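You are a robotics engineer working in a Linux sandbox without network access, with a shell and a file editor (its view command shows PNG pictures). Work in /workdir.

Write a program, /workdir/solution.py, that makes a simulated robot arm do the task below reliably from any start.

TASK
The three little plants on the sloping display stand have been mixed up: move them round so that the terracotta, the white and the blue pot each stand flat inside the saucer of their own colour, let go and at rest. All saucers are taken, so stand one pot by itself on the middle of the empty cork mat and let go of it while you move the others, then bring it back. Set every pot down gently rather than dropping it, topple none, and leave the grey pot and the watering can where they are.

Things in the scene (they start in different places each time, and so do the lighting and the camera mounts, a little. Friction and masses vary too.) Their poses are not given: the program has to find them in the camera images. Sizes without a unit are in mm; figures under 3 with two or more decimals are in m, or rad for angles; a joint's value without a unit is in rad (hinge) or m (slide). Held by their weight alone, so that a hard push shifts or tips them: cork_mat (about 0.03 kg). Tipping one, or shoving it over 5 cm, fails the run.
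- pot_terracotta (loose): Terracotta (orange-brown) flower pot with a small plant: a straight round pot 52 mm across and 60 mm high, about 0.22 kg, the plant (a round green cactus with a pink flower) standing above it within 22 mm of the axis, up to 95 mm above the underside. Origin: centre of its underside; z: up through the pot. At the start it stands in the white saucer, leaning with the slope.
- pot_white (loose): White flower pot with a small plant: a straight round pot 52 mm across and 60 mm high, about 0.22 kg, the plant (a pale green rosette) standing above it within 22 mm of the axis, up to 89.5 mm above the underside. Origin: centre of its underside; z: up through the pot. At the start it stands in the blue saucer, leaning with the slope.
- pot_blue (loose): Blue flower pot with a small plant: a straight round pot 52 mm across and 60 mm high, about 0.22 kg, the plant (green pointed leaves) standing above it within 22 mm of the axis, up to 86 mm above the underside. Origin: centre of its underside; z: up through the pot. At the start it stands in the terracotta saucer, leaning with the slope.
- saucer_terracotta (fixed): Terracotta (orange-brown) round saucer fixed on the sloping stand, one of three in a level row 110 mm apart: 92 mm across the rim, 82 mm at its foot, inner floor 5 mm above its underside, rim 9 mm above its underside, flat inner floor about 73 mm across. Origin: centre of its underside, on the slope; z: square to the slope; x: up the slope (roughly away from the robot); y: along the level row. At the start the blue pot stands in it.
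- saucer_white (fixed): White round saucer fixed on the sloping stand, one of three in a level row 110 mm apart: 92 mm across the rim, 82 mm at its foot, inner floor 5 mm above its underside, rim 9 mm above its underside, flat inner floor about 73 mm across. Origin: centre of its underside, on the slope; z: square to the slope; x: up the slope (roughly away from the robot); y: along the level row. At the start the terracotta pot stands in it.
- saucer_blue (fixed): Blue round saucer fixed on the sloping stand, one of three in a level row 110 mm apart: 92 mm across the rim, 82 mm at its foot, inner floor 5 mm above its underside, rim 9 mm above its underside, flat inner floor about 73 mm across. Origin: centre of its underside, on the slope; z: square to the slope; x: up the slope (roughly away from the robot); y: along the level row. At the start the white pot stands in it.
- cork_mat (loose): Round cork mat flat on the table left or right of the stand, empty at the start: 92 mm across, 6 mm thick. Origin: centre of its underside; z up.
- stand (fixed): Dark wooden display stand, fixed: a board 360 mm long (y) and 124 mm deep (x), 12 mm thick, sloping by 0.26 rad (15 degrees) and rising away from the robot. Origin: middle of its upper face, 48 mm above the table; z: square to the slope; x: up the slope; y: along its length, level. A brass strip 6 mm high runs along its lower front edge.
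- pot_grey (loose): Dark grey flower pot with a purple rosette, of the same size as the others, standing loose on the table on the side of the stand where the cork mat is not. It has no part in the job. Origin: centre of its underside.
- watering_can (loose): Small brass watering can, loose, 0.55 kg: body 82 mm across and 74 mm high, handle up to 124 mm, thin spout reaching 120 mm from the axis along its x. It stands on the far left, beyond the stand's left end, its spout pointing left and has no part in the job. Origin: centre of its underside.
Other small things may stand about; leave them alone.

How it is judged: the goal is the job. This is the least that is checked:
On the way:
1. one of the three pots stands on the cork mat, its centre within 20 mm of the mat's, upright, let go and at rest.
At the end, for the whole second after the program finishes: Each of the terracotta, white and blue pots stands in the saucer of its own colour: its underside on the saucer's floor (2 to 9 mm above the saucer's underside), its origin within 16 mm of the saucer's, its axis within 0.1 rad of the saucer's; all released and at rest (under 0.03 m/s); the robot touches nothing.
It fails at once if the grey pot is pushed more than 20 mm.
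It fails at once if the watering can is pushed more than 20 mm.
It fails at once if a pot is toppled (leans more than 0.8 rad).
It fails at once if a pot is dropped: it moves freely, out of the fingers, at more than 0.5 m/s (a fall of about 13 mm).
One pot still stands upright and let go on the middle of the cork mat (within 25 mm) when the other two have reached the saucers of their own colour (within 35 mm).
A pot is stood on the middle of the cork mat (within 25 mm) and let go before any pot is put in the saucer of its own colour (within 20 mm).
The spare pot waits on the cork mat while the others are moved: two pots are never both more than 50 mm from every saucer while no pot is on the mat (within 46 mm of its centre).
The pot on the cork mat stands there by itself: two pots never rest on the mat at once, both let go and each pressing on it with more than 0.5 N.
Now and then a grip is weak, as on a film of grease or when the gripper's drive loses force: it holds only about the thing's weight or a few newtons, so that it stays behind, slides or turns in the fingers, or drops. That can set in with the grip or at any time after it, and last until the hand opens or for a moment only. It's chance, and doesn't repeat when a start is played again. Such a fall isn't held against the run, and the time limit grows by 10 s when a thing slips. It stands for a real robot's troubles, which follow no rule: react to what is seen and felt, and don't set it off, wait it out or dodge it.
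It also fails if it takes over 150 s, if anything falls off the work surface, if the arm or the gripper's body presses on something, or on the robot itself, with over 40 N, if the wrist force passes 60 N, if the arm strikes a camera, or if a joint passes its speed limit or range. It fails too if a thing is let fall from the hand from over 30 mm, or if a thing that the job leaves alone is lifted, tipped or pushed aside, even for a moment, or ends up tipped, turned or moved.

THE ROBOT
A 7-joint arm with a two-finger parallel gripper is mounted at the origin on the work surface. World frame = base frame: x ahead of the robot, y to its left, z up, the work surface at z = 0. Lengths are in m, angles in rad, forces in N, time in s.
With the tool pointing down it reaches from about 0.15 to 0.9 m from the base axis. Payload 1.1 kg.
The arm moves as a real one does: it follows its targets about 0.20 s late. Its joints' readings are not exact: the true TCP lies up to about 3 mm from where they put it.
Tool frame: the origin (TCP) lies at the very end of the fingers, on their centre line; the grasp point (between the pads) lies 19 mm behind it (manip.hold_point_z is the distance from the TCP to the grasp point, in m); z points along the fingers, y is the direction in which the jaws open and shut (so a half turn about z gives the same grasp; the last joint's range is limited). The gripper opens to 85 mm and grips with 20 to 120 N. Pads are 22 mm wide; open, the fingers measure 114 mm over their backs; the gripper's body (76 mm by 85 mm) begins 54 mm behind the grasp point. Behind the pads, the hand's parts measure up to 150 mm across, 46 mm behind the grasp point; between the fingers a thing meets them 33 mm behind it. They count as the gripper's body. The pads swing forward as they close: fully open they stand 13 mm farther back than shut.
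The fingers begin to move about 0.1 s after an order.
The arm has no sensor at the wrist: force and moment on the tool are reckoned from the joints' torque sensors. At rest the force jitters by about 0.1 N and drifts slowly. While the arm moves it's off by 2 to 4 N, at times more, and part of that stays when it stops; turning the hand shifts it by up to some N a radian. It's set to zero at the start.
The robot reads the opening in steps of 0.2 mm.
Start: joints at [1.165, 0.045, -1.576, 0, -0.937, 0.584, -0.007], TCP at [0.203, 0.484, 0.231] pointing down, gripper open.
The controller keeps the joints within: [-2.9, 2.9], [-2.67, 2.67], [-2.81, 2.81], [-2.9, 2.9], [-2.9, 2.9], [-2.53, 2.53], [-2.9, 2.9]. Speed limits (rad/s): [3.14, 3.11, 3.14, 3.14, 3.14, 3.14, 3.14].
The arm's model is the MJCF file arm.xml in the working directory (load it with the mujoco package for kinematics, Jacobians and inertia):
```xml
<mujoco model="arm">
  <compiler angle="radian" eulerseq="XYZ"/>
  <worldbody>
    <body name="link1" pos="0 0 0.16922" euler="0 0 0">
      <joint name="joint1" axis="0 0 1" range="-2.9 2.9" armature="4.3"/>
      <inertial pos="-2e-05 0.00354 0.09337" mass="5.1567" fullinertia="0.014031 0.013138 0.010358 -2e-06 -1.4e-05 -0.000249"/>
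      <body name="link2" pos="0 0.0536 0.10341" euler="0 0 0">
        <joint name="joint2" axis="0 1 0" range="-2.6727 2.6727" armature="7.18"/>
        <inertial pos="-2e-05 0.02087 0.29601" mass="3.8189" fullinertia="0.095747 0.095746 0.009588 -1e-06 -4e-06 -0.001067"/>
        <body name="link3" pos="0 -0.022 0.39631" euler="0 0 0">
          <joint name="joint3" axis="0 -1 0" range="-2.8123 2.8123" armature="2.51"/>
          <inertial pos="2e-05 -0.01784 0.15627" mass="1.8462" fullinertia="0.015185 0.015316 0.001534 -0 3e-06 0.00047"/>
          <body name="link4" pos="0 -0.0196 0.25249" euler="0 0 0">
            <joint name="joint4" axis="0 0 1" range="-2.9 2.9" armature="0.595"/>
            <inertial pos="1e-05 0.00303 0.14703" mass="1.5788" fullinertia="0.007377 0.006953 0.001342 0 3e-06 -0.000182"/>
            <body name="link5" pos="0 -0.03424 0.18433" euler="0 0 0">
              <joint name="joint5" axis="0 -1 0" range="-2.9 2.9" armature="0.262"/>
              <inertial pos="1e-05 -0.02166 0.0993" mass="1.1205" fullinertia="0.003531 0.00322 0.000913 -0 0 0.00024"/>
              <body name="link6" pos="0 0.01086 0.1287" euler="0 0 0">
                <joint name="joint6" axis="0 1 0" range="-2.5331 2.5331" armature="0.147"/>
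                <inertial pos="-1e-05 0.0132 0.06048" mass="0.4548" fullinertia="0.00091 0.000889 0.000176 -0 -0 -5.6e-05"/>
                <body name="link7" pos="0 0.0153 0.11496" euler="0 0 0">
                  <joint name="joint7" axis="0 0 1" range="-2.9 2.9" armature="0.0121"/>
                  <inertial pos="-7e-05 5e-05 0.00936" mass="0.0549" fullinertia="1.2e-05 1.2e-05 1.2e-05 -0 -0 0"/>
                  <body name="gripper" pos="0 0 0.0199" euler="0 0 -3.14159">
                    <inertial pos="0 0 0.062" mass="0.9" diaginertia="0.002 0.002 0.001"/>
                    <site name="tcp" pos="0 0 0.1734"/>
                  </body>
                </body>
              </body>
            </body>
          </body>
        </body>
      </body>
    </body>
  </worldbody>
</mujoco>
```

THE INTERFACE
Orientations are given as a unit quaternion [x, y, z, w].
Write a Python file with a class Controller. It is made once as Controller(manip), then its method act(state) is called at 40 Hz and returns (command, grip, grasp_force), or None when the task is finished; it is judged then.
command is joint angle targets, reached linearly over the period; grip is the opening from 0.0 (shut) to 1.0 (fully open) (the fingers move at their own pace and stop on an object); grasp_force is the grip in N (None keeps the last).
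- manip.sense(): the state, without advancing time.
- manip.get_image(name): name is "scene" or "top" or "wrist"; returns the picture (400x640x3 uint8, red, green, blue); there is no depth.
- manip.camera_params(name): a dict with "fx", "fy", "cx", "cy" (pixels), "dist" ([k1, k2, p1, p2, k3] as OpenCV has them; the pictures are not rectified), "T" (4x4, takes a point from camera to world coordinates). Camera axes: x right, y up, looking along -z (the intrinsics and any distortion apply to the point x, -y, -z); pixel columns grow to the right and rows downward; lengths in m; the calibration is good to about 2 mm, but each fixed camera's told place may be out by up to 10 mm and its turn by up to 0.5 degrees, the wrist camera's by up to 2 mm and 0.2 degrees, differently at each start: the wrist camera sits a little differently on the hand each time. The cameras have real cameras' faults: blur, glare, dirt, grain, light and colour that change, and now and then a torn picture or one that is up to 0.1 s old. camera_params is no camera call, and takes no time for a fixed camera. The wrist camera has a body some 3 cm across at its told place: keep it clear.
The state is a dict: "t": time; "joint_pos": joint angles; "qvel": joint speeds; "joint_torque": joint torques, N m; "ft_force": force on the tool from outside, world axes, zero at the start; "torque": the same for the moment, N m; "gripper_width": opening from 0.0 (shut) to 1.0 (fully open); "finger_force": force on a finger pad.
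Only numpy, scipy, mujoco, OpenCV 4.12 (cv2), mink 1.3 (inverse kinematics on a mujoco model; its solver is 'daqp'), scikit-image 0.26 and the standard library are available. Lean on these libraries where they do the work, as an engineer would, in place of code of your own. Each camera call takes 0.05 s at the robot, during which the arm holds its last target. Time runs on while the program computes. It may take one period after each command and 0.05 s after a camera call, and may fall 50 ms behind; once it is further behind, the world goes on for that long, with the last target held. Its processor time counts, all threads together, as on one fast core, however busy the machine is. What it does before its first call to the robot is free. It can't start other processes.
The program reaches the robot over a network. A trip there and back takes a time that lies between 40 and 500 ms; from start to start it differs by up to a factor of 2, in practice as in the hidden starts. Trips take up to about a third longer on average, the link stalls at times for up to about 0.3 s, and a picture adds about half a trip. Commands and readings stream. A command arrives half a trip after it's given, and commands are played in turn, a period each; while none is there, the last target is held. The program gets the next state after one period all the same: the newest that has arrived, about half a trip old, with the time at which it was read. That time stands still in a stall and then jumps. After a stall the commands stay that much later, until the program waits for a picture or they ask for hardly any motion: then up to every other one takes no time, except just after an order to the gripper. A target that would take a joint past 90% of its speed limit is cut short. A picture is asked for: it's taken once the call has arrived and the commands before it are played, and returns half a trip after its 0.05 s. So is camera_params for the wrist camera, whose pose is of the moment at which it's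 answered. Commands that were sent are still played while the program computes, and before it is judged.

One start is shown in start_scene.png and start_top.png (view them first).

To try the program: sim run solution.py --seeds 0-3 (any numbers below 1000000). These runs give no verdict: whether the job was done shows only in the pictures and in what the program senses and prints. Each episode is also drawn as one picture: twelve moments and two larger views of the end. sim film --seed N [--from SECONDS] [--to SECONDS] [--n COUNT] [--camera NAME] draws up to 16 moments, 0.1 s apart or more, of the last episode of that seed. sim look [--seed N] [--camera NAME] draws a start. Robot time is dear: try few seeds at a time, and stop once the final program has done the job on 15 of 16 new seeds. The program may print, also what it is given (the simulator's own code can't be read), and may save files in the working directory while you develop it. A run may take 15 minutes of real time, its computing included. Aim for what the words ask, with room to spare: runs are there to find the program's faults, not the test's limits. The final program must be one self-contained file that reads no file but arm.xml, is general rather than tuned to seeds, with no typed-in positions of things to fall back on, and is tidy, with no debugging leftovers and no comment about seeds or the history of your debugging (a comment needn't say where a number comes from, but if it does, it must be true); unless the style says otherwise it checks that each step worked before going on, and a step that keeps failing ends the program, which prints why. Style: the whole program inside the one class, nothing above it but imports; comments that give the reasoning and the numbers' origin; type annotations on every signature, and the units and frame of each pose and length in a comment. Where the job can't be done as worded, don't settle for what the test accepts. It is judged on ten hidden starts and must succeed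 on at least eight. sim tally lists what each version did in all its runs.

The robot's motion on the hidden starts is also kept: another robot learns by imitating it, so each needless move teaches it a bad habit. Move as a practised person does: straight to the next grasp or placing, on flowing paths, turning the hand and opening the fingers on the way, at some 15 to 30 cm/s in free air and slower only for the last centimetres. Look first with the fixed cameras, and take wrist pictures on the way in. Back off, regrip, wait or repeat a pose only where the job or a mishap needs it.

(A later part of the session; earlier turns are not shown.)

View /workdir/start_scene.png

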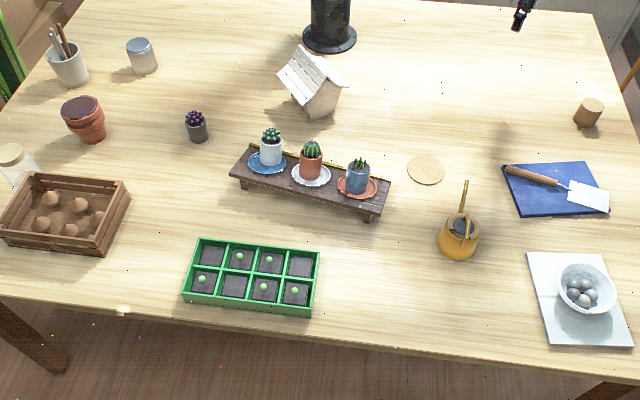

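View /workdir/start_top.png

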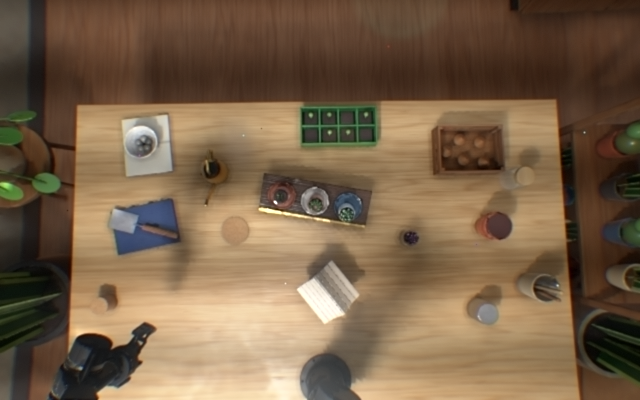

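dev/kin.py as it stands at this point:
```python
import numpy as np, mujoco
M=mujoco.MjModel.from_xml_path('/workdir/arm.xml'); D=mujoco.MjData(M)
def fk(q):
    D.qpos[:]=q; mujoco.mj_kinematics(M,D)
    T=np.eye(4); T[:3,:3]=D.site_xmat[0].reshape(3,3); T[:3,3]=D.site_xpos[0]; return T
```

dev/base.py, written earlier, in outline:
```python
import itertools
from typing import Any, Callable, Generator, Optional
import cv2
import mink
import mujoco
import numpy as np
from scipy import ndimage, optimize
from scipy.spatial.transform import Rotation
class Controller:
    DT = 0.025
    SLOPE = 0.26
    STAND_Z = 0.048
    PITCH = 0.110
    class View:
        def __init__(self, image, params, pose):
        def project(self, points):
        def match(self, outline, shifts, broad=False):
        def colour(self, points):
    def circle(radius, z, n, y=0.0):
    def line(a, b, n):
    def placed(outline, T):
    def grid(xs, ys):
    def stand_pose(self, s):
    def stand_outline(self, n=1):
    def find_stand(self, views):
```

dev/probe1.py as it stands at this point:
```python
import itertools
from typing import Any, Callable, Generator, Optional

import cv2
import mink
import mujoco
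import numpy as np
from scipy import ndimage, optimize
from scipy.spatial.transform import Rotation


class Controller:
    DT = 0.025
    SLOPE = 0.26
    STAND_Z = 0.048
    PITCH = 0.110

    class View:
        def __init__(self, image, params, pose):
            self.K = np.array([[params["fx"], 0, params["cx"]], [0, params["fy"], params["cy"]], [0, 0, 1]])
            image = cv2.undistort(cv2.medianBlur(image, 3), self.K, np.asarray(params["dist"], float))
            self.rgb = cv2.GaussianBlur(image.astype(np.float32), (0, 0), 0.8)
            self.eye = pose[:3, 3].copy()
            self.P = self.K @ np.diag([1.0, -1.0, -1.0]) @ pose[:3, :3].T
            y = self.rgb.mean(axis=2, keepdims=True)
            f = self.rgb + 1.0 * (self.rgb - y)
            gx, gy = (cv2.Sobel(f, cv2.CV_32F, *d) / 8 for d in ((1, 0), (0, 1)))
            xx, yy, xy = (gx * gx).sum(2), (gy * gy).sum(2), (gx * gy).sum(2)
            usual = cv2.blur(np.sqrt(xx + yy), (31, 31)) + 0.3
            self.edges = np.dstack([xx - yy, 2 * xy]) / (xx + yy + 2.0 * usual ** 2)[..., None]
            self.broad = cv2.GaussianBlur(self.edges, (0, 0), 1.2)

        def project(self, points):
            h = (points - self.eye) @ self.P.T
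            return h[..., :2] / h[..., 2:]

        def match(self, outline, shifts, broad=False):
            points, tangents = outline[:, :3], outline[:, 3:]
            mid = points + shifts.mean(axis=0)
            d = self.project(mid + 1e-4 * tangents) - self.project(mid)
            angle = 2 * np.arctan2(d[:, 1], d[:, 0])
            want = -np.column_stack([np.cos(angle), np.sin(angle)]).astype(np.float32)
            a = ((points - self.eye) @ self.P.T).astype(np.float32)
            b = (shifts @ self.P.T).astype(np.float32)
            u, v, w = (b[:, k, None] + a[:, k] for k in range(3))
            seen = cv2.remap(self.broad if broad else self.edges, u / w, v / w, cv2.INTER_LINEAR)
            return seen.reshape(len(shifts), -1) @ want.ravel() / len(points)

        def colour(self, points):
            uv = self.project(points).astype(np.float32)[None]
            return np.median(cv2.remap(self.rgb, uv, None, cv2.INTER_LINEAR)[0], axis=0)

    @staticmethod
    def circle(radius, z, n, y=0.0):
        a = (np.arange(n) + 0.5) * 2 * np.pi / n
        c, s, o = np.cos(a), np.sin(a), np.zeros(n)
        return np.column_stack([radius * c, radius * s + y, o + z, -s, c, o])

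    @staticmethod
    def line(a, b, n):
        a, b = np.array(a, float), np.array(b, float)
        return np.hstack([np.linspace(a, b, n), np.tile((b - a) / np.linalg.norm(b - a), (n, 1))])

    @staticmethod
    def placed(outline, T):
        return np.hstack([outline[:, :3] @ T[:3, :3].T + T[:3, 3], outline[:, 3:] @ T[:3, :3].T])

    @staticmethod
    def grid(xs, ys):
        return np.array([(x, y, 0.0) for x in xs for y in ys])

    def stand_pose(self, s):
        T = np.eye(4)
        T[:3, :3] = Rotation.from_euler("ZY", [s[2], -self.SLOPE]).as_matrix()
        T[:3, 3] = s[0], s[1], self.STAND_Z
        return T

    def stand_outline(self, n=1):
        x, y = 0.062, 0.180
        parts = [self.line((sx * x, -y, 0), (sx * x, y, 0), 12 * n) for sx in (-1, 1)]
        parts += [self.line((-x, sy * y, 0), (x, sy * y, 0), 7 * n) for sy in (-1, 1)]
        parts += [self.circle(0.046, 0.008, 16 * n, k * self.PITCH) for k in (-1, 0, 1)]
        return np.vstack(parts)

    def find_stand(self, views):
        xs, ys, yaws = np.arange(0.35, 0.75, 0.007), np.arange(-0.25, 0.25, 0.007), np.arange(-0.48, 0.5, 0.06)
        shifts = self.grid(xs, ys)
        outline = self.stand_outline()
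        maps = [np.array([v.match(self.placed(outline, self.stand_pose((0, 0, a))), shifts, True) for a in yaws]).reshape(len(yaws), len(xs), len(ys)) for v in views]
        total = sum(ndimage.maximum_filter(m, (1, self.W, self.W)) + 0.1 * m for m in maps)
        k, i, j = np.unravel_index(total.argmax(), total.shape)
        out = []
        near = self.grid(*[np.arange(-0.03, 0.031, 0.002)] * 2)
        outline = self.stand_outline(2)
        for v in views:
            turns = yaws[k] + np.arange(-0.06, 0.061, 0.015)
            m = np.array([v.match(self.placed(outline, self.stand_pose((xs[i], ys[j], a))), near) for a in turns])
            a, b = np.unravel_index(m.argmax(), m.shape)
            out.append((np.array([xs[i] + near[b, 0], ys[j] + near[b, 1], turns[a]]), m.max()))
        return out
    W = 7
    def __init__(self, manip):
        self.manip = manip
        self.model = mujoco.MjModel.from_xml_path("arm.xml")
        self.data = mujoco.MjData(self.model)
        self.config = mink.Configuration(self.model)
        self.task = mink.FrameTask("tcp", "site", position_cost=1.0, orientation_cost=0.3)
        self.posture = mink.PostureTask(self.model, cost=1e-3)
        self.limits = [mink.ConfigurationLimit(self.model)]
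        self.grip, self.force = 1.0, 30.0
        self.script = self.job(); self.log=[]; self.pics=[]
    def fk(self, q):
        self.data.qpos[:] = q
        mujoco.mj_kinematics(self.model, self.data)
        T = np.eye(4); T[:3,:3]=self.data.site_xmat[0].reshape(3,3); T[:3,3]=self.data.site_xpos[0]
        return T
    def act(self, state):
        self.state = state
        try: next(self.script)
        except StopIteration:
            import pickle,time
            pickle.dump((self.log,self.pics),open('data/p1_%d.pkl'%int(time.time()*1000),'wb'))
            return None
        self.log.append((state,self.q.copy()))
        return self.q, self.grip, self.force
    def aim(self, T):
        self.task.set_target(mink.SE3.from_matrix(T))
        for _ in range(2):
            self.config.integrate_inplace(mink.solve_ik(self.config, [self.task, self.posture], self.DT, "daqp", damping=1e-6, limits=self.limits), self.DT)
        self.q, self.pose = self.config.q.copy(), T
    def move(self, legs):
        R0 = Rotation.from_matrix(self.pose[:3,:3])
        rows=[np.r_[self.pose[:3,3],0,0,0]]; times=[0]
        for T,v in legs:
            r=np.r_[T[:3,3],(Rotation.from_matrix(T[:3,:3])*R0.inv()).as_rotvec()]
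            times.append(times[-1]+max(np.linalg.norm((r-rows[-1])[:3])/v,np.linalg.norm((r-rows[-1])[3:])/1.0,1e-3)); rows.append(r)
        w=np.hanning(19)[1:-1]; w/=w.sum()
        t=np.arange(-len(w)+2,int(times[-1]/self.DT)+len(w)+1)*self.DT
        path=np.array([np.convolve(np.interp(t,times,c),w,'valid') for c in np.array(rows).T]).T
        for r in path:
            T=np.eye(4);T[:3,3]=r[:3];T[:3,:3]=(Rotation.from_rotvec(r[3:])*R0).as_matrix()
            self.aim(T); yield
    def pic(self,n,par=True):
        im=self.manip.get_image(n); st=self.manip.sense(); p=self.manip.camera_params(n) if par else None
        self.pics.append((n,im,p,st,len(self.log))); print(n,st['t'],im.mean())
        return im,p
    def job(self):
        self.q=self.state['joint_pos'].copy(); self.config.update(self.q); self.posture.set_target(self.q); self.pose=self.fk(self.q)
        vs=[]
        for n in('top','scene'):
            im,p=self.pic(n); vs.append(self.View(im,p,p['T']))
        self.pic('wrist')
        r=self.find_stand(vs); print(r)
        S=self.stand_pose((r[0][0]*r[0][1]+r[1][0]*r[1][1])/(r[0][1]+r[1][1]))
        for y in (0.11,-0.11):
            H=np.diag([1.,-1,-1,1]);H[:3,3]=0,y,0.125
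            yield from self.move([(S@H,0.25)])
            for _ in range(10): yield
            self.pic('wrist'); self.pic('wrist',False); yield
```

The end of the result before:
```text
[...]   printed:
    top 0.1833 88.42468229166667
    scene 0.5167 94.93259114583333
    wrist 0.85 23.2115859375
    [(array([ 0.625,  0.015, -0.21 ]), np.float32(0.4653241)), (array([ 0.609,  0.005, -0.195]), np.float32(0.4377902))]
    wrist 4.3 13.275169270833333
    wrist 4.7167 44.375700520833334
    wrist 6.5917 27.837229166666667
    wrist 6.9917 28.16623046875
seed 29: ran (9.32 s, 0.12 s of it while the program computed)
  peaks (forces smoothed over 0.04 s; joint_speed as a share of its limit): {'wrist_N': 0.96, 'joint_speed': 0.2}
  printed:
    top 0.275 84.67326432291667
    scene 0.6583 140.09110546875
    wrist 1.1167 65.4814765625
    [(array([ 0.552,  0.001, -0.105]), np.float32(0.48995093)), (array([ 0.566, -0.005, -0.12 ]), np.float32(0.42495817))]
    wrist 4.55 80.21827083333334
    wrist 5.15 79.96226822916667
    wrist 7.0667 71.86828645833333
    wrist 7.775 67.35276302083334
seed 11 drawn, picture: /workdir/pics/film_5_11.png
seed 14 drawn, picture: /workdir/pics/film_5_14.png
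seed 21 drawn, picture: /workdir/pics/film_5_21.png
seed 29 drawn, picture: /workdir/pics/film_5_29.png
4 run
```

```bash
cd /workdir/dev; cat > t2.py <<'E'
from kin import *; import pickle,glob,cv2
np.set_printoptions(precision=4,suppress=True,linewidth=200)
rows=[]
for f in sorted(glob.glob('../data/p1*')):
    log,pics=pickle.load(open(f,'rb'))
    rows.append(np.hstack([pics[i][1] for i in (3,4,6)]))
    for n,im,p,st,k in pics:
        if n=='wrist' and p: print((np.linalg.inv(fk(st['joint_pos']))@p['T'])[:3,3],(np.linalg.inv(fk(log[min(k+1,len(log)-1)][0]['joint_pos']))@p['T'])[:3,3], (fk(st['joint_pos'])-fk(log[k][1]))[:3,3])
cv2.imwrite('/tmp/a.png',np.vstack(rows)[...,::-1])
for st,q in log[::5]: print('%.3f'%st['t'],fk(q)[:3,3],fk(st['joint_pos'])[:3,3],st['ft_force'])
print(log[-1][1])
E
python t2.py
```

View /tmp/a.png

```text
[ 0.0755  0.0102 -0.1438] [ 0.0755  0.0102 -0.1438] [0.0001 0.0003 0.0004]
[ 0.0758  0.0104 -0.1437] [ 0.0752  0.0098 -0.1441] [-0.0008  0.0007  0.0003]
[ 0.0753  0.0104 -0.1438] [ 0.0739  0.0134 -0.1436] [0.0005 0.0006 0.0001]
[ 0.0755  0.0102 -0.1438] [ 0.0755  0.0102 -0.1438] [0.0001 0.0003 0.0004]
[ 0.0761  0.0105 -0.1435] [ 0.0752  0.0099 -0.144 ] [-0.0011  0.0008  0.0002]
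[ 0.0752  0.0104 -0.1438] [ 0.0736  0.0134 -0.1435] [0.001  0.0003 0.0002]
[ 0.0755  0.0102 -0.1438] [ 0.0755  0.0101 -0.1438] [0.0001 0.0003 0.0004]
[ 0.0758  0.0105 -0.1436] [ 0.0753  0.0098 -0.144 ] [-0.0007  0.0005  0.0002]
[ 0.0754  0.0106 -0.1437] [ 0.0754  0.0149 -0.1439] [0.0002 0.0009 0.0002]
[ 0.0755  0.0102 -0.1438] [ 0.0755  0.0102 -0.1438] [0.0001 0.0003 0.0004]
[ 0.076   0.0105 -0.1436] [ 0.0752  0.0098 -0.1439] [-0.0009  0.0007  0.0002]
[ 0.0753  0.0105 -0.1438] [ 0.0742  0.0203 -0.1437] [0.0009 0.0004 0.0009]
0.000 [0.2032 0.4836 0.2306] [0.2032 0.4836 0.2306] [0. 0. 0.]
1.617 [0.2055 0.4811 0.2302] [0.2033 0.4839 0.231 ] [-0.1423 -0.1322 -0.7843]
1.742 [0.2169 0.4684 0.2281] [0.2033 0.4839 0.231 ] [-0.131  -0.1602 -0.365 ]
1.875 [0.2364 0.4468 0.2245] [0.2033 0.4839 0.231 ] [-0.3117 -0.1448 -0.5146]
1.975 [0.2572 0.4237 0.2206] [0.2037 0.4838 0.231 ] [-0.8737  0.12   -1.3823]
2.125 [0.2779 0.4007 0.2168] [0.2115 0.4768 0.2299] [-0.2365  1.141  -1.1238]
2.250 [0.2987 0.3776 0.213 ] [0.2275 0.4584 0.2266] [-1.0079  1.3135  0.3108]
2.342 [0.3195 0.3546 0.2092] [0.2416 0.4426 0.2242] [ 0.0535  1.2364 -1.1575]
2.500 [0.3402 0.3315 0.2054] [0.2675 0.4141 0.2198] [ 0.2867 -2.1775 -0.2253]
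2.575 [0.361  0.3085 0.2015] [0.2799 0.4004 0.2175] [ 0.6733 -0.184   0.3966]
2.725 [0.3818 0.2855 0.1977] [0.3044 0.3722 0.2128] [-0.1534 -0.0034  0.7796]
2.883 [0.4025 0.2624 0.1939] [0.3293 0.3425 0.2077] [ 1.2448 -0.218   1.2658]
2.967 [0.4233 0.2394 0.1901] [0.3413 0.3291 0.2055] [-0.5115 -1.1703  0.2723]
3.058 [0.444  0.2163 0.1863] [0.3553 0.3137 0.2029] [ 0.6346 -1.0725  0.2581]
3.258 [0.4648 0.1933 0.1824] [0.3876 0.2778 0.1969] [ 0.7138 -3.4863 -0.2158]
3.383 [0.4856 0.1703 0.1786] [0.4058 0.2574 0.1937] [ 1.8298 -1.8188  0.6083]
3.508 [0.5063 0.1472 0.1748] [0.4255 0.2361 0.192 ] [ 1.1023 -3.2338  0.1854]
3.575 [0.5256 0.1258 0.1712] [0.4366 0.2242 0.1909] [ 1.071  -2.184   1.2786]
3.758 [0.5367 0.1135 0.1692] [0.4663 0.1905 0.185 ] [ 0.956  -3.9036 -0.0591]
3.883 [0.5388 0.1111 0.1688] [0.4849 0.1666 0.1786] [ 1.1093 -3.8554  2.0717]
4.008 [0.5389 0.1111 0.1688] [0.5046 0.1438 0.1742] [ 2.0038 -6.2584  0.4853]
4.117 [0.5389 0.1111 0.1688] [0.5196 0.1269 0.1714] [ 1.326  -4.3619  1.0822]
5.183 [0.5388 0.1107 0.1688] [0.5388 0.1111 0.1688] [ 0.5207 -4.551   0.7726]
5.333 [0.5379 0.1029 0.1688] [0.5388 0.1111 0.1688] [ 0.5768 -4.3589  0.8038]
5.475 [0.5353 0.0797 0.1688] [0.5389 0.1111 0.1688] [ 0.5253 -4.2833  0.6813]
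5.600 [0.5319 0.049  0.1688] [0.5389 0.1108 0.1688] [ 1.2183 -5.1611  0.1517]
5.717 [0.5284 0.018  0.1688] [0.5397 0.1082 0.1689] [-1.0081 -4.3205  1.4545]
5.858 [ 0.5249 -0.0131  0.1688] [0.5404 0.0936 0.1694] [ 0.5835 -4.0063  0.5045]
5.958 [ 0.5214 -0.0442  0.1688] [0.5388 0.0748 0.1697] [ 1.7198 -3.7486  0.3065]
6.108 [ 0.5179 -0.0749  0.1688] [0.535  0.0395 0.1699] [ 1.6064 -5.3044  1.2478]
6.225 [ 0.5153 -0.0986  0.1688] [0.5318 0.0106 0.17  ] [ 1.4819 -4.6473  0.3916]
6.333 [ 0.5143 -0.107   0.1688] [ 0.5286 -0.0164  0.17  ] [ 0.7419 -4.0134  2.1033]
6.483 [ 0.5143 -0.1075  0.1688] [ 0.524  -0.0537  0.1698] [ 0.0471 -5.276   1.525 ]
6.567 [ 0.5143 -0.1075  0.1688] [ 0.5214 -0.0733  0.1697] [ 0.7439 -6.468   0.768 ]
6.708 [ 0.5143 -0.1075  0.1688] [ 0.5179 -0.0979  0.1698] [ 1.1876 -5.7883  2.4888]
[-0.2392 -0.1224 -1.8993  0.0365 -0.8137  0.2932 -0.1393]
```

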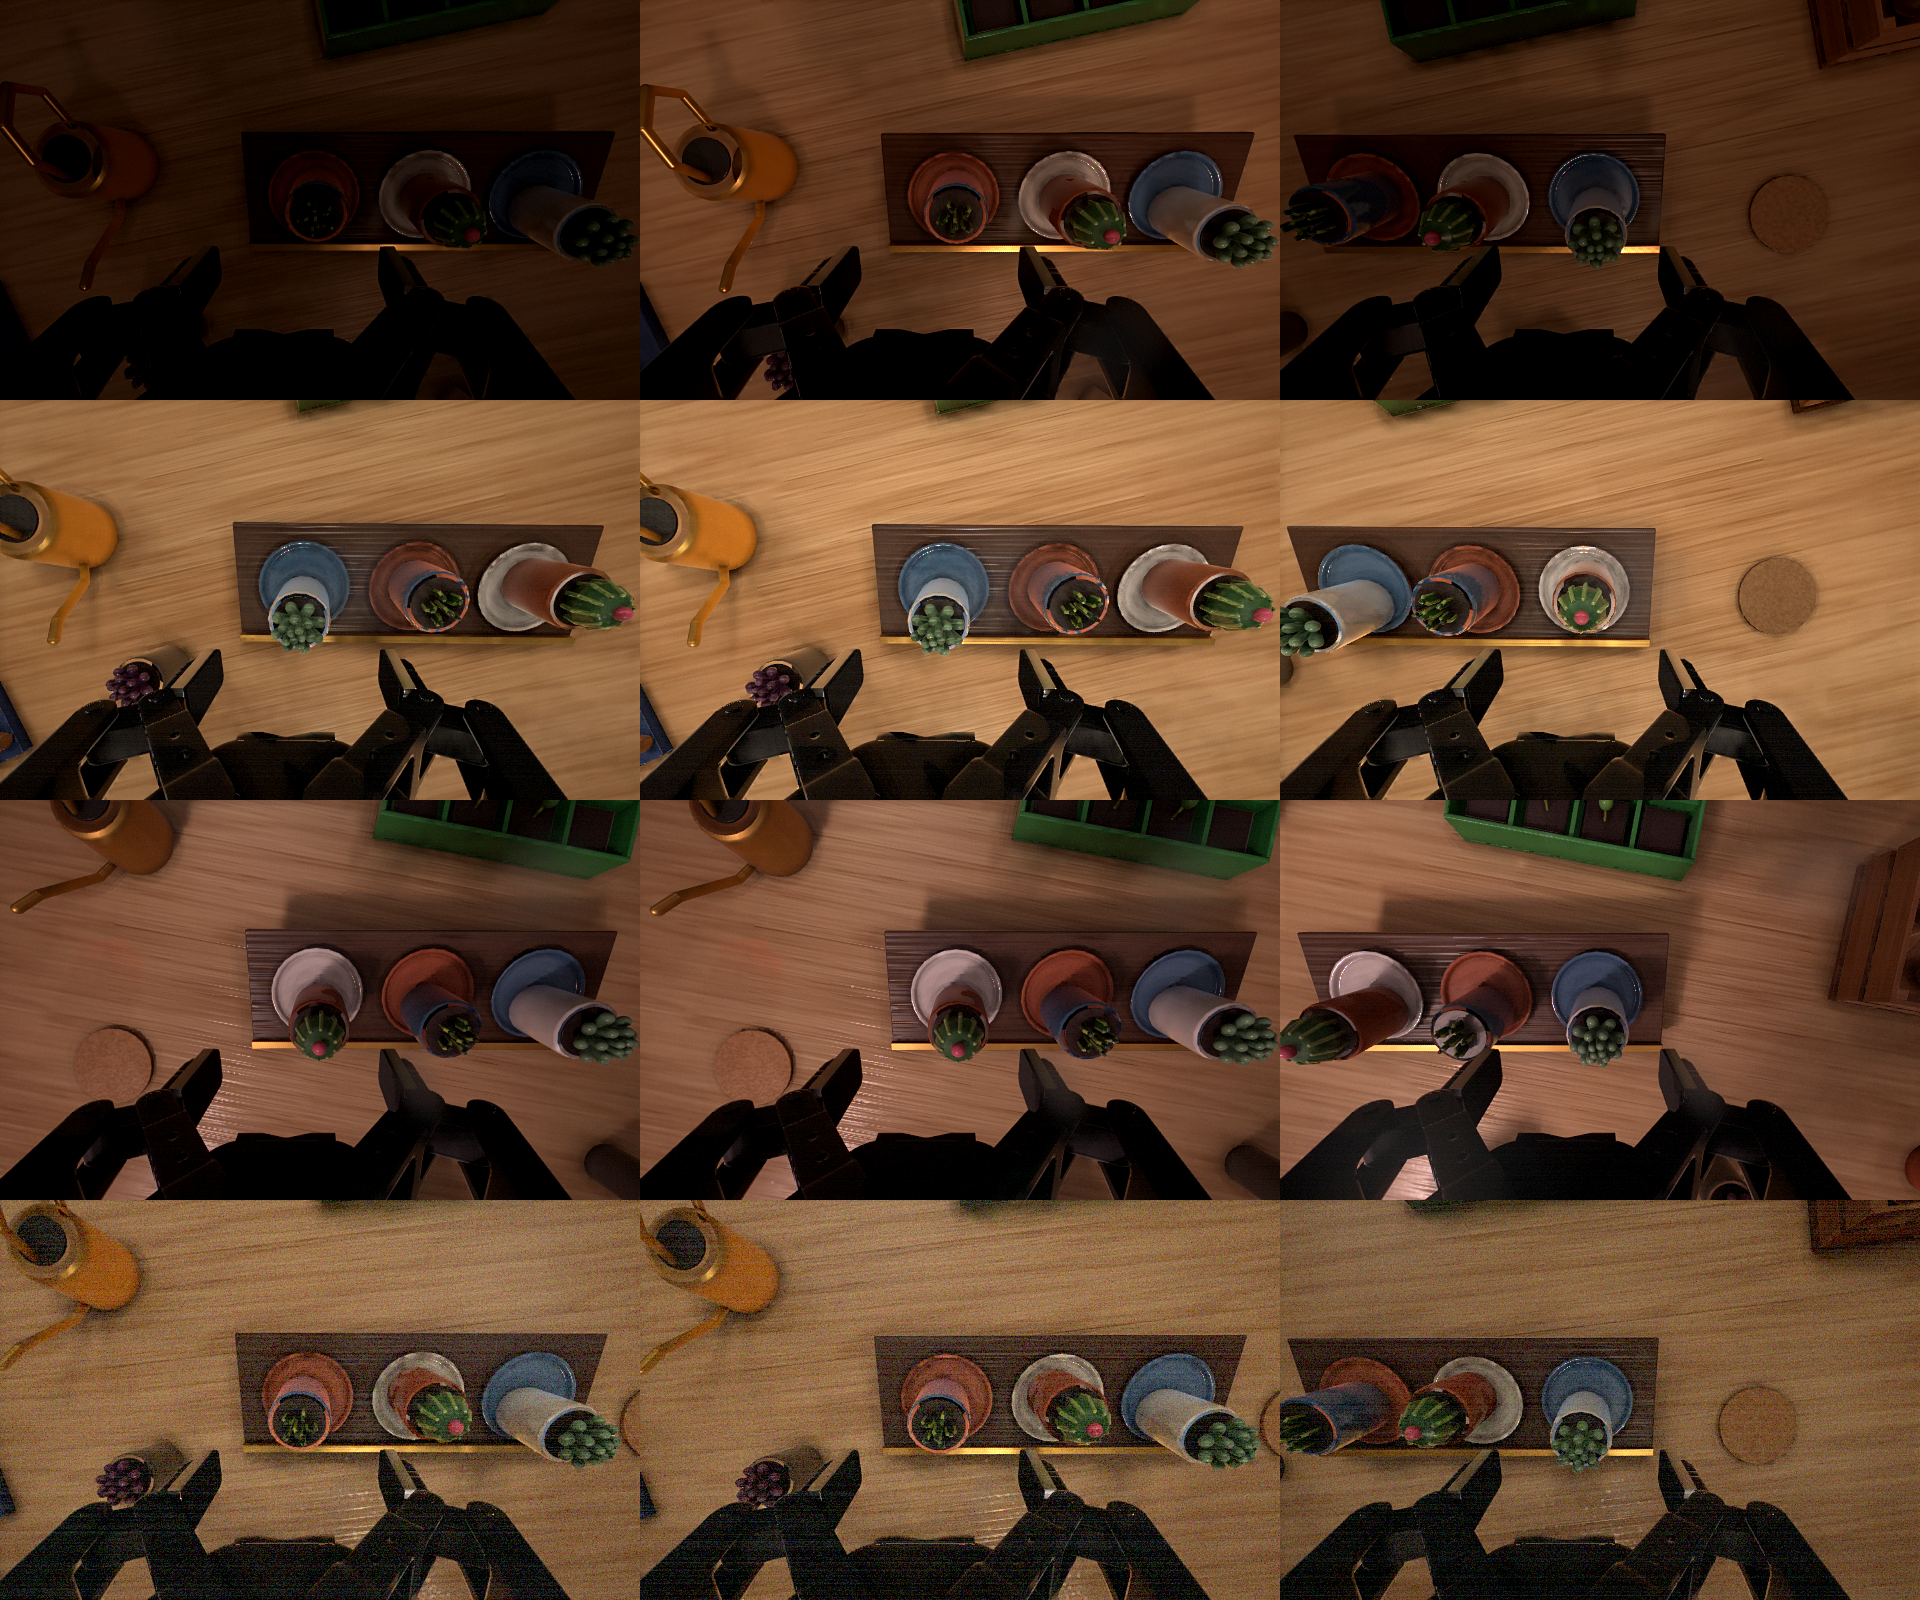

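```bash
cd /workdir/dev; cat > t3.py <<'E'
from base import *; import pickle,glob,time
from kin import fk
np.set_printoptions(precision=1,suppress=True,linewidth=200)
c=Controller()
def hidden(pts,eye,T,r,z0,z1):
    p=(pts-T[:3,3])@T[:3,:3]; e=(eye-T[:3,3])@T[:3,:3]
    d=e-p; d/=np.linalg.norm(d,axis=1,keepdims=True)
    s=p[:,None]+d[:,None]*np.arange(.003,.13,.003)[:,None]
    return ((np.hypot(s[...,0],s[...,1])<r)&(s[...,2]>z0)&(s[...,2]<z1)).any(1)
def pot_outline(T,eye,rin=.0235):
    e=(eye-T[:3,3])@T[:3,:3]; a=np.arctan2(e[1],e[0]); h=np.arccos(min(1,.026/np.hypot(*e[:2])))
    parts=[c.circle(.026,.06,48),c.circle(rin,.06,32),c.circle(.026,0.0005,48)]
    for b in(a-h,a+h):
        x,y=.026*np.cos(b),.026*np.sin(b); parts.append(c.line((x,y,.004),(x,y,.056),10))
    o=c.placed(np.vstack(parts),T)
    return o[~(hidden(o[:,:3],eye,T,.0255,0,.059)|hidden(o[:,:3],eye,T,.018,.059,.085))]
tiles=[]
for f in sorted(glob.glob('../data/p1*')):
    log,pics=pickle.load(open(f,'rb'))
    vs=[c.View(im,p,p['T']) for n,im,p,st,k in pics[:2]]
    r=c.find_stand(vs); s0=(r[0][0]+r[1][0])/2; print(s0*1000)
    for i in (3,4,5,6):
        n,im,p,st,k=pics[i]; p=p or pics[i-1][2]
        v=c.View(im,p,p['T'])
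        near=c.grid(*[np.arange(-.02,.021,.001)]*2); turns=s0[2]+np.arange(-.04,.041,.01)
        o=c.stand_outline(3)
        m=np.array([v.match(c.placed(o,c.stand_pose((*s0[:2],a))),near) for a in turns]); a,b=np.unravel_index(m.argmax(),m.shape)
        s=np.r_[s0[:2]+near[b,:2],turns[a],0]
        def cost(x):
            T=c.stand_pose(x[:3]);T[2,3]+=x[3]; return -v.match(c.placed(o,T),np.zeros((1,3)))[0]
        res=optimize.minimize(cost,s,method='Nelder-Mead',options=dict(initial_simplex=s+np.vstack([np.zeros(4),np.diag([.001,.001,.005,.001])]),xatol=1e-4,fatol=1e-3))
        S=c.stand_pose(res.x[:3]);S[2,3]+=res.x[3]; out=[]; draw=[c.placed(o,S)]
        for k in(-1,0,1):
            T=S.copy();T[:3,3]+=S[:3,:3]@[0,k*.11,.005]
            g=c.grid(*[np.arange(-.02,.0201,.0005)]*2); po=pot_outline(T,v.eye)
            m=v.match(po,g@S[:3,:3].T); b=m.argmax(); far=np.linalg.norm(g-g[b],axis=1)>.005
            out.append('%s %.2f/%.2f'%(g[b,:2]*1000,m[b],m[far].max())); po[:,:3]+=S[:3,:3]@g[b]; draw.append(po)
        print(' ',res.x*1000,'%.2f'%-res.fun,out)
        if i in(3,5):
            big=cv2.resize(np.clip(im*(90/im.mean()),0,255).astype(np.uint8),None,fx=2.3,fy=2.3,interpolation=cv2.INTER_CUBIC)
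            for u in (v.project(np.vstack(draw)[:,:3])+.5)*2.3-.5: cv2.circle(big,(int(u[0]+.5),int(u[1]+.5)),1,(0,255,255),-1)
            tiles.append(big[260:640,520:1470] if i==3 else big[260:640,:950])
cv2.imwrite('/tmp/a.png',np.vstack([np.hstack(tiles[i:i+2]) for i in range(0,8,2)])[...,::-1])
E
python t3.py
```

View /tmp/a.png

```text
[ 617.    10.  -202.5]
  [ 615.6    6.1 -197.9    4.1] 0.56 ['[-16.  -5.] 0.56/0.41', '[-3. -2.] 0.40/0.30', '[ 2.5 -3. ] 0.40/0.30']
  [ 614.7    6.8 -195.     4.4] 0.59 ['[-16.  -5.] 0.59/0.39', '[-3.5 -2. ] 0.44/0.30', '[ 3. -3.] 0.48/0.31']
  [ 612.1    6.7 -196.3    2.8] 0.49 ['[-16.5  -3. ] 0.38/0.26', '[-3.5  1. ] 0.44/0.28', '[ 1.5 -1.5] 0.50/0.30']
  [ 613.6    6.9 -200.4    2.8] 0.49 ['[-14.  -3.] 0.38/0.26', '[-3.5  1.5] 0.45/0.26', '[ 1.  -1.5] 0.51/0.30']
[ 553.   -4. -225.]
  [ 561.3   -0.7 -230.3    1.8] 0.51 ['[ 5.5 -5.5] 0.50/0.30', '[2.5 1. ] 0.48/0.33', '[-14.    1.5] 0.56/0.28']
  [ 560.2   -0.  -229.7    1.6] 0.51 ['[ 5.5 -6. ] 0.51/0.33', '[2.5 1. ] 0.49/0.32', '[-14.5   1.5] 0.57/0.29']
  [ 558.2    0.8 -228.3    0.1] 0.57 ['[ 6.5 -4. ] 0.40/0.31', '[1.  2.5] 0.49/0.38', '[-15.5   3.5] 0.57/0.35']
  [ 559.2    0.6 -230.5    0.6] 0.58 ['[ 6.5 -3.5] 0.39/0.31', '[1.  2.5] 0.47/0.38', '[-15.5   3. ] 0.55/0.33']
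[616.   -1.  187.5]
  [617.6  -8.3 190.    2.7] 0.49 ['[-15.5  -3. ] 0.57/0.39', '[-13.   1.] 0.51/0.35', '[-12.5  -2. ] 0.43/0.28']
  [616.5  -8.  193.7   3. ] 0.50 ['[-16.  -3.] 0.58/0.41', '[-15.   -1.5] 0.49/0.36', '[-12.5  -1.5] 0.40/0.28']
  [614.8  -9.  183.1   2.7] 0.46 ['[-13.5  -1.5] 0.51/0.24', '[-15.5   2. ] 0.26/0.23', '[-14.5  -0.5] 0.50/0.34']
  [615.3  -7.8 180.2   2.8] 0.44 ['[-13.   -1.5] 0.53/0.25', '[-15.   2.] 0.27/0.23', '[-15.  -1.] 0.51/0.33']
[ 559.    -2.  -112.5]
  [ 556.6    0.4 -110.3    3.1] 0.47 ['[-15.5   1. ] 0.48/0.27', '[4. 4.] 0.36/0.21', '[-3.5  4.5] 0.44/0.25']
  [ 554.5    1.4 -105.7    3.4] 0.47 ['[-15.5   0.5] 0.50/0.26', '[4. 4.] 0.33/0.20', '[-3.  4.] 0.42/0.25']
  [ 551.5    1.1 -107.4    3.1] 0.44 ['[-15.5   2.5] 0.45/0.25', '[4.5 7. ] 0.38/0.21', '[-4.5  6. ] 0.41/0.26']
  [ 552.9    1.6 -110.1    3.1] 0.43 ['[-16.   3.] 0.45/0.23', '[4. 7.] 0.39/0.20', '[-5.  6.] 0.42/0.24']
```

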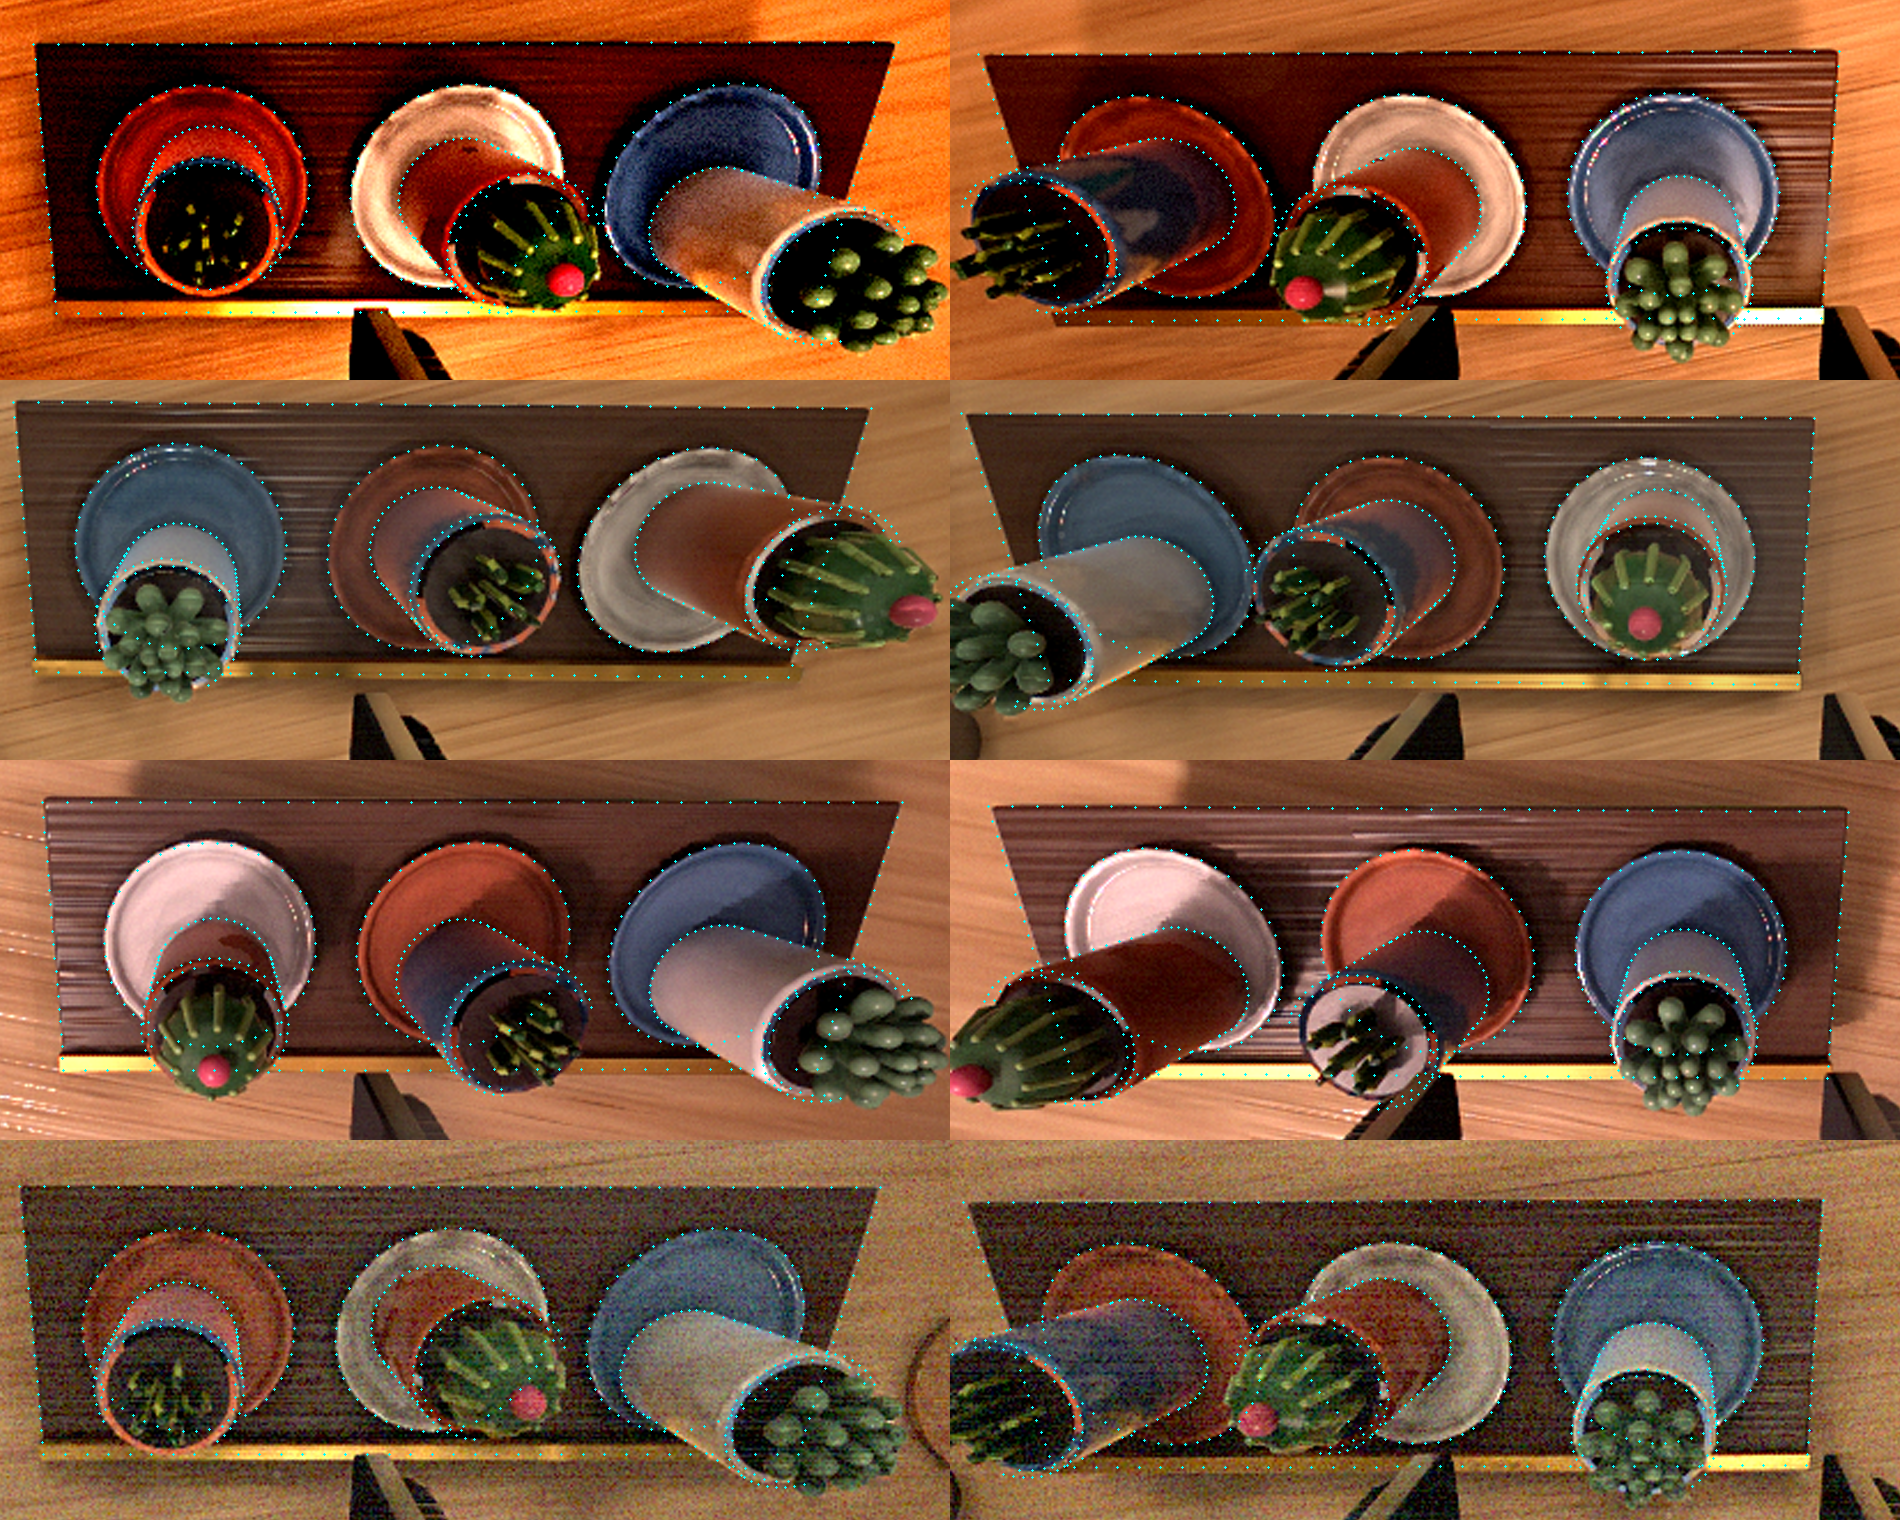

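```bash
cd /workdir; python - <<'E'
s=open('dev/probe1.py').read()
s=s[:s.index("    def job(self):")]
s=s.replace("p1_","p2_").replace("self.log.append((state,self.q.copy()))","self.log.append((state,self.q.copy(),self.grip,self.tag))").replace("self.log=[];","self.log=[]; self.tag='';")
s+='''
    @staticmethod
    def up(T,z,x=0,y=0):
        U=T.copy();U[:3,3]+=T[:3,:3]@[x,y,z];return U
    @staticmethod
    def hidden(pts,eye,T,r,z0,z1):
        p=(pts-T[:3,3])@T[:3,:3]; e=(eye-T[:3,3])@T[:3,:3]
        d=e-p; d/=np.linalg.norm(d,axis=1,keepdims=True)
        s=p[:,None]+d[:,None]*np.arange(.003,.13,.003)[:,None]
        return ((np.hypot(s[...,0],s[...,1])<r)&(s[...,2]>z0)&(s[...,2]<z1)).any(1)
    def pot_outline(c,T,eye,rin=.0235):
        e=(eye-T[:3,3])@T[:3,:3]; a=np.arctan2(e[1],e[0]); h=np.arccos(min(1,.026/np.hypot(*e[:2])))
        parts=[c.circle(.026,.06,48),c.circle(rin,.06,32),c.circle(.026,0.0005,48)]
        for b in(a-h,a+h):
            x,y=.026*np.cos(b),.026*np.sin(b); parts.append(c.line((x,y,.004),(x,y,.056),10))
        o=c.placed(np.vstack(parts),T)
        return o[~(c.hidden(o[:,:3],eye,T,.0255,0,.059)|c.hidden(o[:,:3],eye,T,.018,.059,.085))]
    def wait(self,n):
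        for _ in range(n): yield
    def look(self):
        im,_=self.pic('wrist',False)
        return self.View(im,self.wp,self.fk(self.manip.sense()['joint_pos'])@self.mount)
    def job(c):
        self=c
        self.q=self.state['joint_pos'].copy(); self.config.update(self.q); self.posture.set_target(self.q); self.pose=self.fk(self.q)
        vs=[]
        for n in('top','scene'):
            im,p=self.pic(n); vs.append(self.View(im,p,p['T']))
        self.wp=self.manip.camera_params('wrist'); self.mount=np.linalg.inv(self.fk(self.manip.sense()['joint_pos']))@self.wp['T']
        self.pics.append(('mount',self.mount,self.wp,None,0))
        r=self.find_stand(vs); print(r)
        s0=(r[0][0]*r[0][1]+r[1][0]*r[1][1])/(r[0][1]+r[1][1])
        g=c.grid(np.arange(-.22,.06,.003),np.r_[np.arange(-.42,-.2,.003),np.arange(.2,.42,.003)])
        m=sum(v.match(c.circle(.046,.004,40),g@Rotation.from_euler('z',p[2]).as_matrix().T+[p[0],p[1],0]) for v,(p,_) in zip(vs,r)); gm=g[m.argmax()]; print(gm,m.max())
        side=int(np.sign(gm[1]))
        def seat(k):
            if k!='m': return c.up(c.stand_pose(s0),.005,0,k*.11)
            T=np.eye(4);T[:3,:3]=Rotation.from_euler('z',s0[2]).as_matrix();T[:3,3]=T[:3,:3]@gm+[s0[0],s0[1],.006];return T
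        F=np.diag([1.,-1,-1,1]); h=.035
        for a,b in [(side,'m'),(0,side),(-side,0),('m',-side)]:
            c.tag='hover'
            legs=[(c.up(seat(a),.12)@F,.25)]
            if b!='m':
                legs.insert(0,(c.up(c.pose,-.085),.2))
                if a=='m': legs.insert(1,(c.up(seat(side),.125,0,side*.09)@F,.25))
                if a==0:
                    legs[0][0][2,3]=.17
            yield from c.move(legs); yield from c.wait(11)
            v=c.look()
            if a!='m':
                near=c.grid(*[np.arange(-.02,.021,.001)]*2); turns=s0[2]+np.arange(-.04,.041,.005); o=c.stand_outline(3)
                m=np.array([v.match(c.placed(o,c.stand_pose((*s0[:2],t))),near) for t in turns]); i,j=np.unravel_index(m.argmax(),m.shape)
                s0=np.r_[s0[:2]+near[j,:2],turns[i]]; print(s0,m.max())
            T=seat(a); g=c.grid(*[np.arange(-.02,.0201,.0005)]*2); m=v.match(c.pot_outline(T,v.eye),g@T[:3,:3].T); d=g[m.argmax()]; print('pot',d,m.max())
            P=c.up(T,0,*d[:2]); c.tag='down'
            yield from c.move([(c.up(P,.10)@F,.15),(c.up(P,.055)@F,.15),(c.up(P,h)@F,.06)])
            c.tag='close'; c.grip=0.; yield from c.wait(45); c.look()
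            c.tag='lift'; yield from c.move([(c.up(P,h+.018)@F,.08)]); c.look()
            Q=seat(b); legs=[(c.up(Q,h+.025)@F,.2)]
            if a=='m':
                U=P.copy();U[2,3]=.17; legs=[(c.up(U,h)@F,.2),(c.up(Q,h+.115)@F,.25)]+legs
            if b=='m': legs=[(c.up(P,h+.04,0,side*.1)@F,.2)]+legs
            c.tag='carry'; yield from c.move(legs); c.look()
            c.tag='place'; yield from c.move([(c.up(Q,h+.004)@F,.05),(c.up(Q,h-.002)@F,.005)]); yield from c.wait(25)
            c.tag='open'; c.grip=1.; yield from c.wait(30)
        yield from c.move([(c.up(c.pose,-.085),.2)]); yield from c.wait(11); c.look(); yield from c.wait(80); c.look()
'''
open('dev/probe2.py','w').write(s)
E
sim run dev/probe2.py --seeds 11,14
```

```text
seed 11: ran (54.65 s, 0.73 s of it while the program computed)
  peaks (forces smoothed over 0.04 s; joint_speed as a share of its limit): {'wrist_N': 35.1, 'joint_speed': 0.21}
  printed:
    top 0.2333 163.39585286458333
    scene 0.5083 104.00293229166667
    [(array([ 0.551, -0.001, -0.225]), np.float32(0.37123644)), (array([ 0.555, -0.007, -0.225]), np.float32(0.4283349))]
    [-0.007 -0.336  0.   ] 1.2471544
    wrist 4.5667 96.49194010416667
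    [ 0.56214282 -0.00221423 -0.235     ] 0.5672128
    pot [ 0.0055 -0.0035  0.    ] 0.40348077
    wrist 7.3 99.57308463541666
    wrist 8.3167 101.11683854166667
    wrist 10.2333 88.89341796875
    wrist 16.6333 68.25976302083333
    [ 0.56014282  0.00078577 -0.23      ] 0.59760493
    pot [0.0025 0.0005 0.    ] 0.5487411
    wrist 19.4417 87.572734375
    wrist 20.425 116.91836328125
    wrist 21.6917 68.90366276041667
    wrist 27.4417 94.72156510416667
    [ 5.60142823e-01 -2.14233974e-04 -2.25000000e-01] 0.5681757
    pot [-0.0135  0.0025  0.    ] 0.5733938
    wrist 30.2333 103.70139453125
    wrist 31.15 105.27536067708333
    wrist 32.4917 109.28820703125
    wrist 38.6833 86.48501171875
    pot [-0.004 -0.003  0.   ] 0.4164701
    wrist 41.2583 87.03293489583334
    wrist 42.2 89.28858854166667
    wrist 46.0583 98.9775
    wrist 50.9 96.075328125
    wrist 53.175 109.254140625
seed 14: ran (54.95 s, 0.63 s of it while the program computed)
  peaks (forces smoothed over 0.04 s; joint_speed as a share of its limit): {'wrist_N': 26.11, 'joint_speed': 0.18}
  printed:
    top 0.2333 104.21973307291667
    scene 0.5417 131.75428515625
    [(array([6.16000000e-01, 2.49800181e-16, 1.95000000e-01]), np.float32(0.47551546)), (array([ 0.616, -0.002,  0.195]), np.float32(0.46360406))]
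    [-0.085  0.353  0.   ] 0.8745483
    wrist 4.0583 80.66074869791667
    [ 0.618      -0.00898732  0.195     ] 0.39068556
    pot [-0.013 -0.001  0.   ] 0.45154372
    wrist 6.825 79.4583203125
    wrist 7.7917 35.20004817708333
    wrist 9.9167 59.01556510416667
    wrist 16.5417 30.238009114583335
    [ 0.616      -0.00898732  0.195     ] 0.44047478
    pot [-0.013  0.001  0.   ] 0.43218616
    wrist 19.2417 78.02528776041666
    wrist 20.2167 61.34103515625
    wrist 21.675 55.63446744791667
    wrist 27.3917 104.22828385416666
    [ 0.615      -0.00798732  0.185     ] 0.43622404
    pot [-0.0135 -0.002   0.    ] 0.5352459
    wrist 30.1333 73.12210286458334
    wrist 31.1167 70.45280338541667
    wrist 32.4917 80.41573828125
    wrist 38.825 54.75664322916667
    pot [-0.003 -0.001  0.   ] 0.45394334
    wrist 41.4667 62.945236979166665
    wrist 42.4083 41.77877604166667
    wrist 46.275 85.28461588541667
    wrist 51.15 70.83059114583334
    wrist 53.5167 70.05987109375
seed 11 drawn, picture: /workdir/pics/film_7_11.png
seed 14 drawn, picture: /workdir/pics/film_7_14.png
2 run
```

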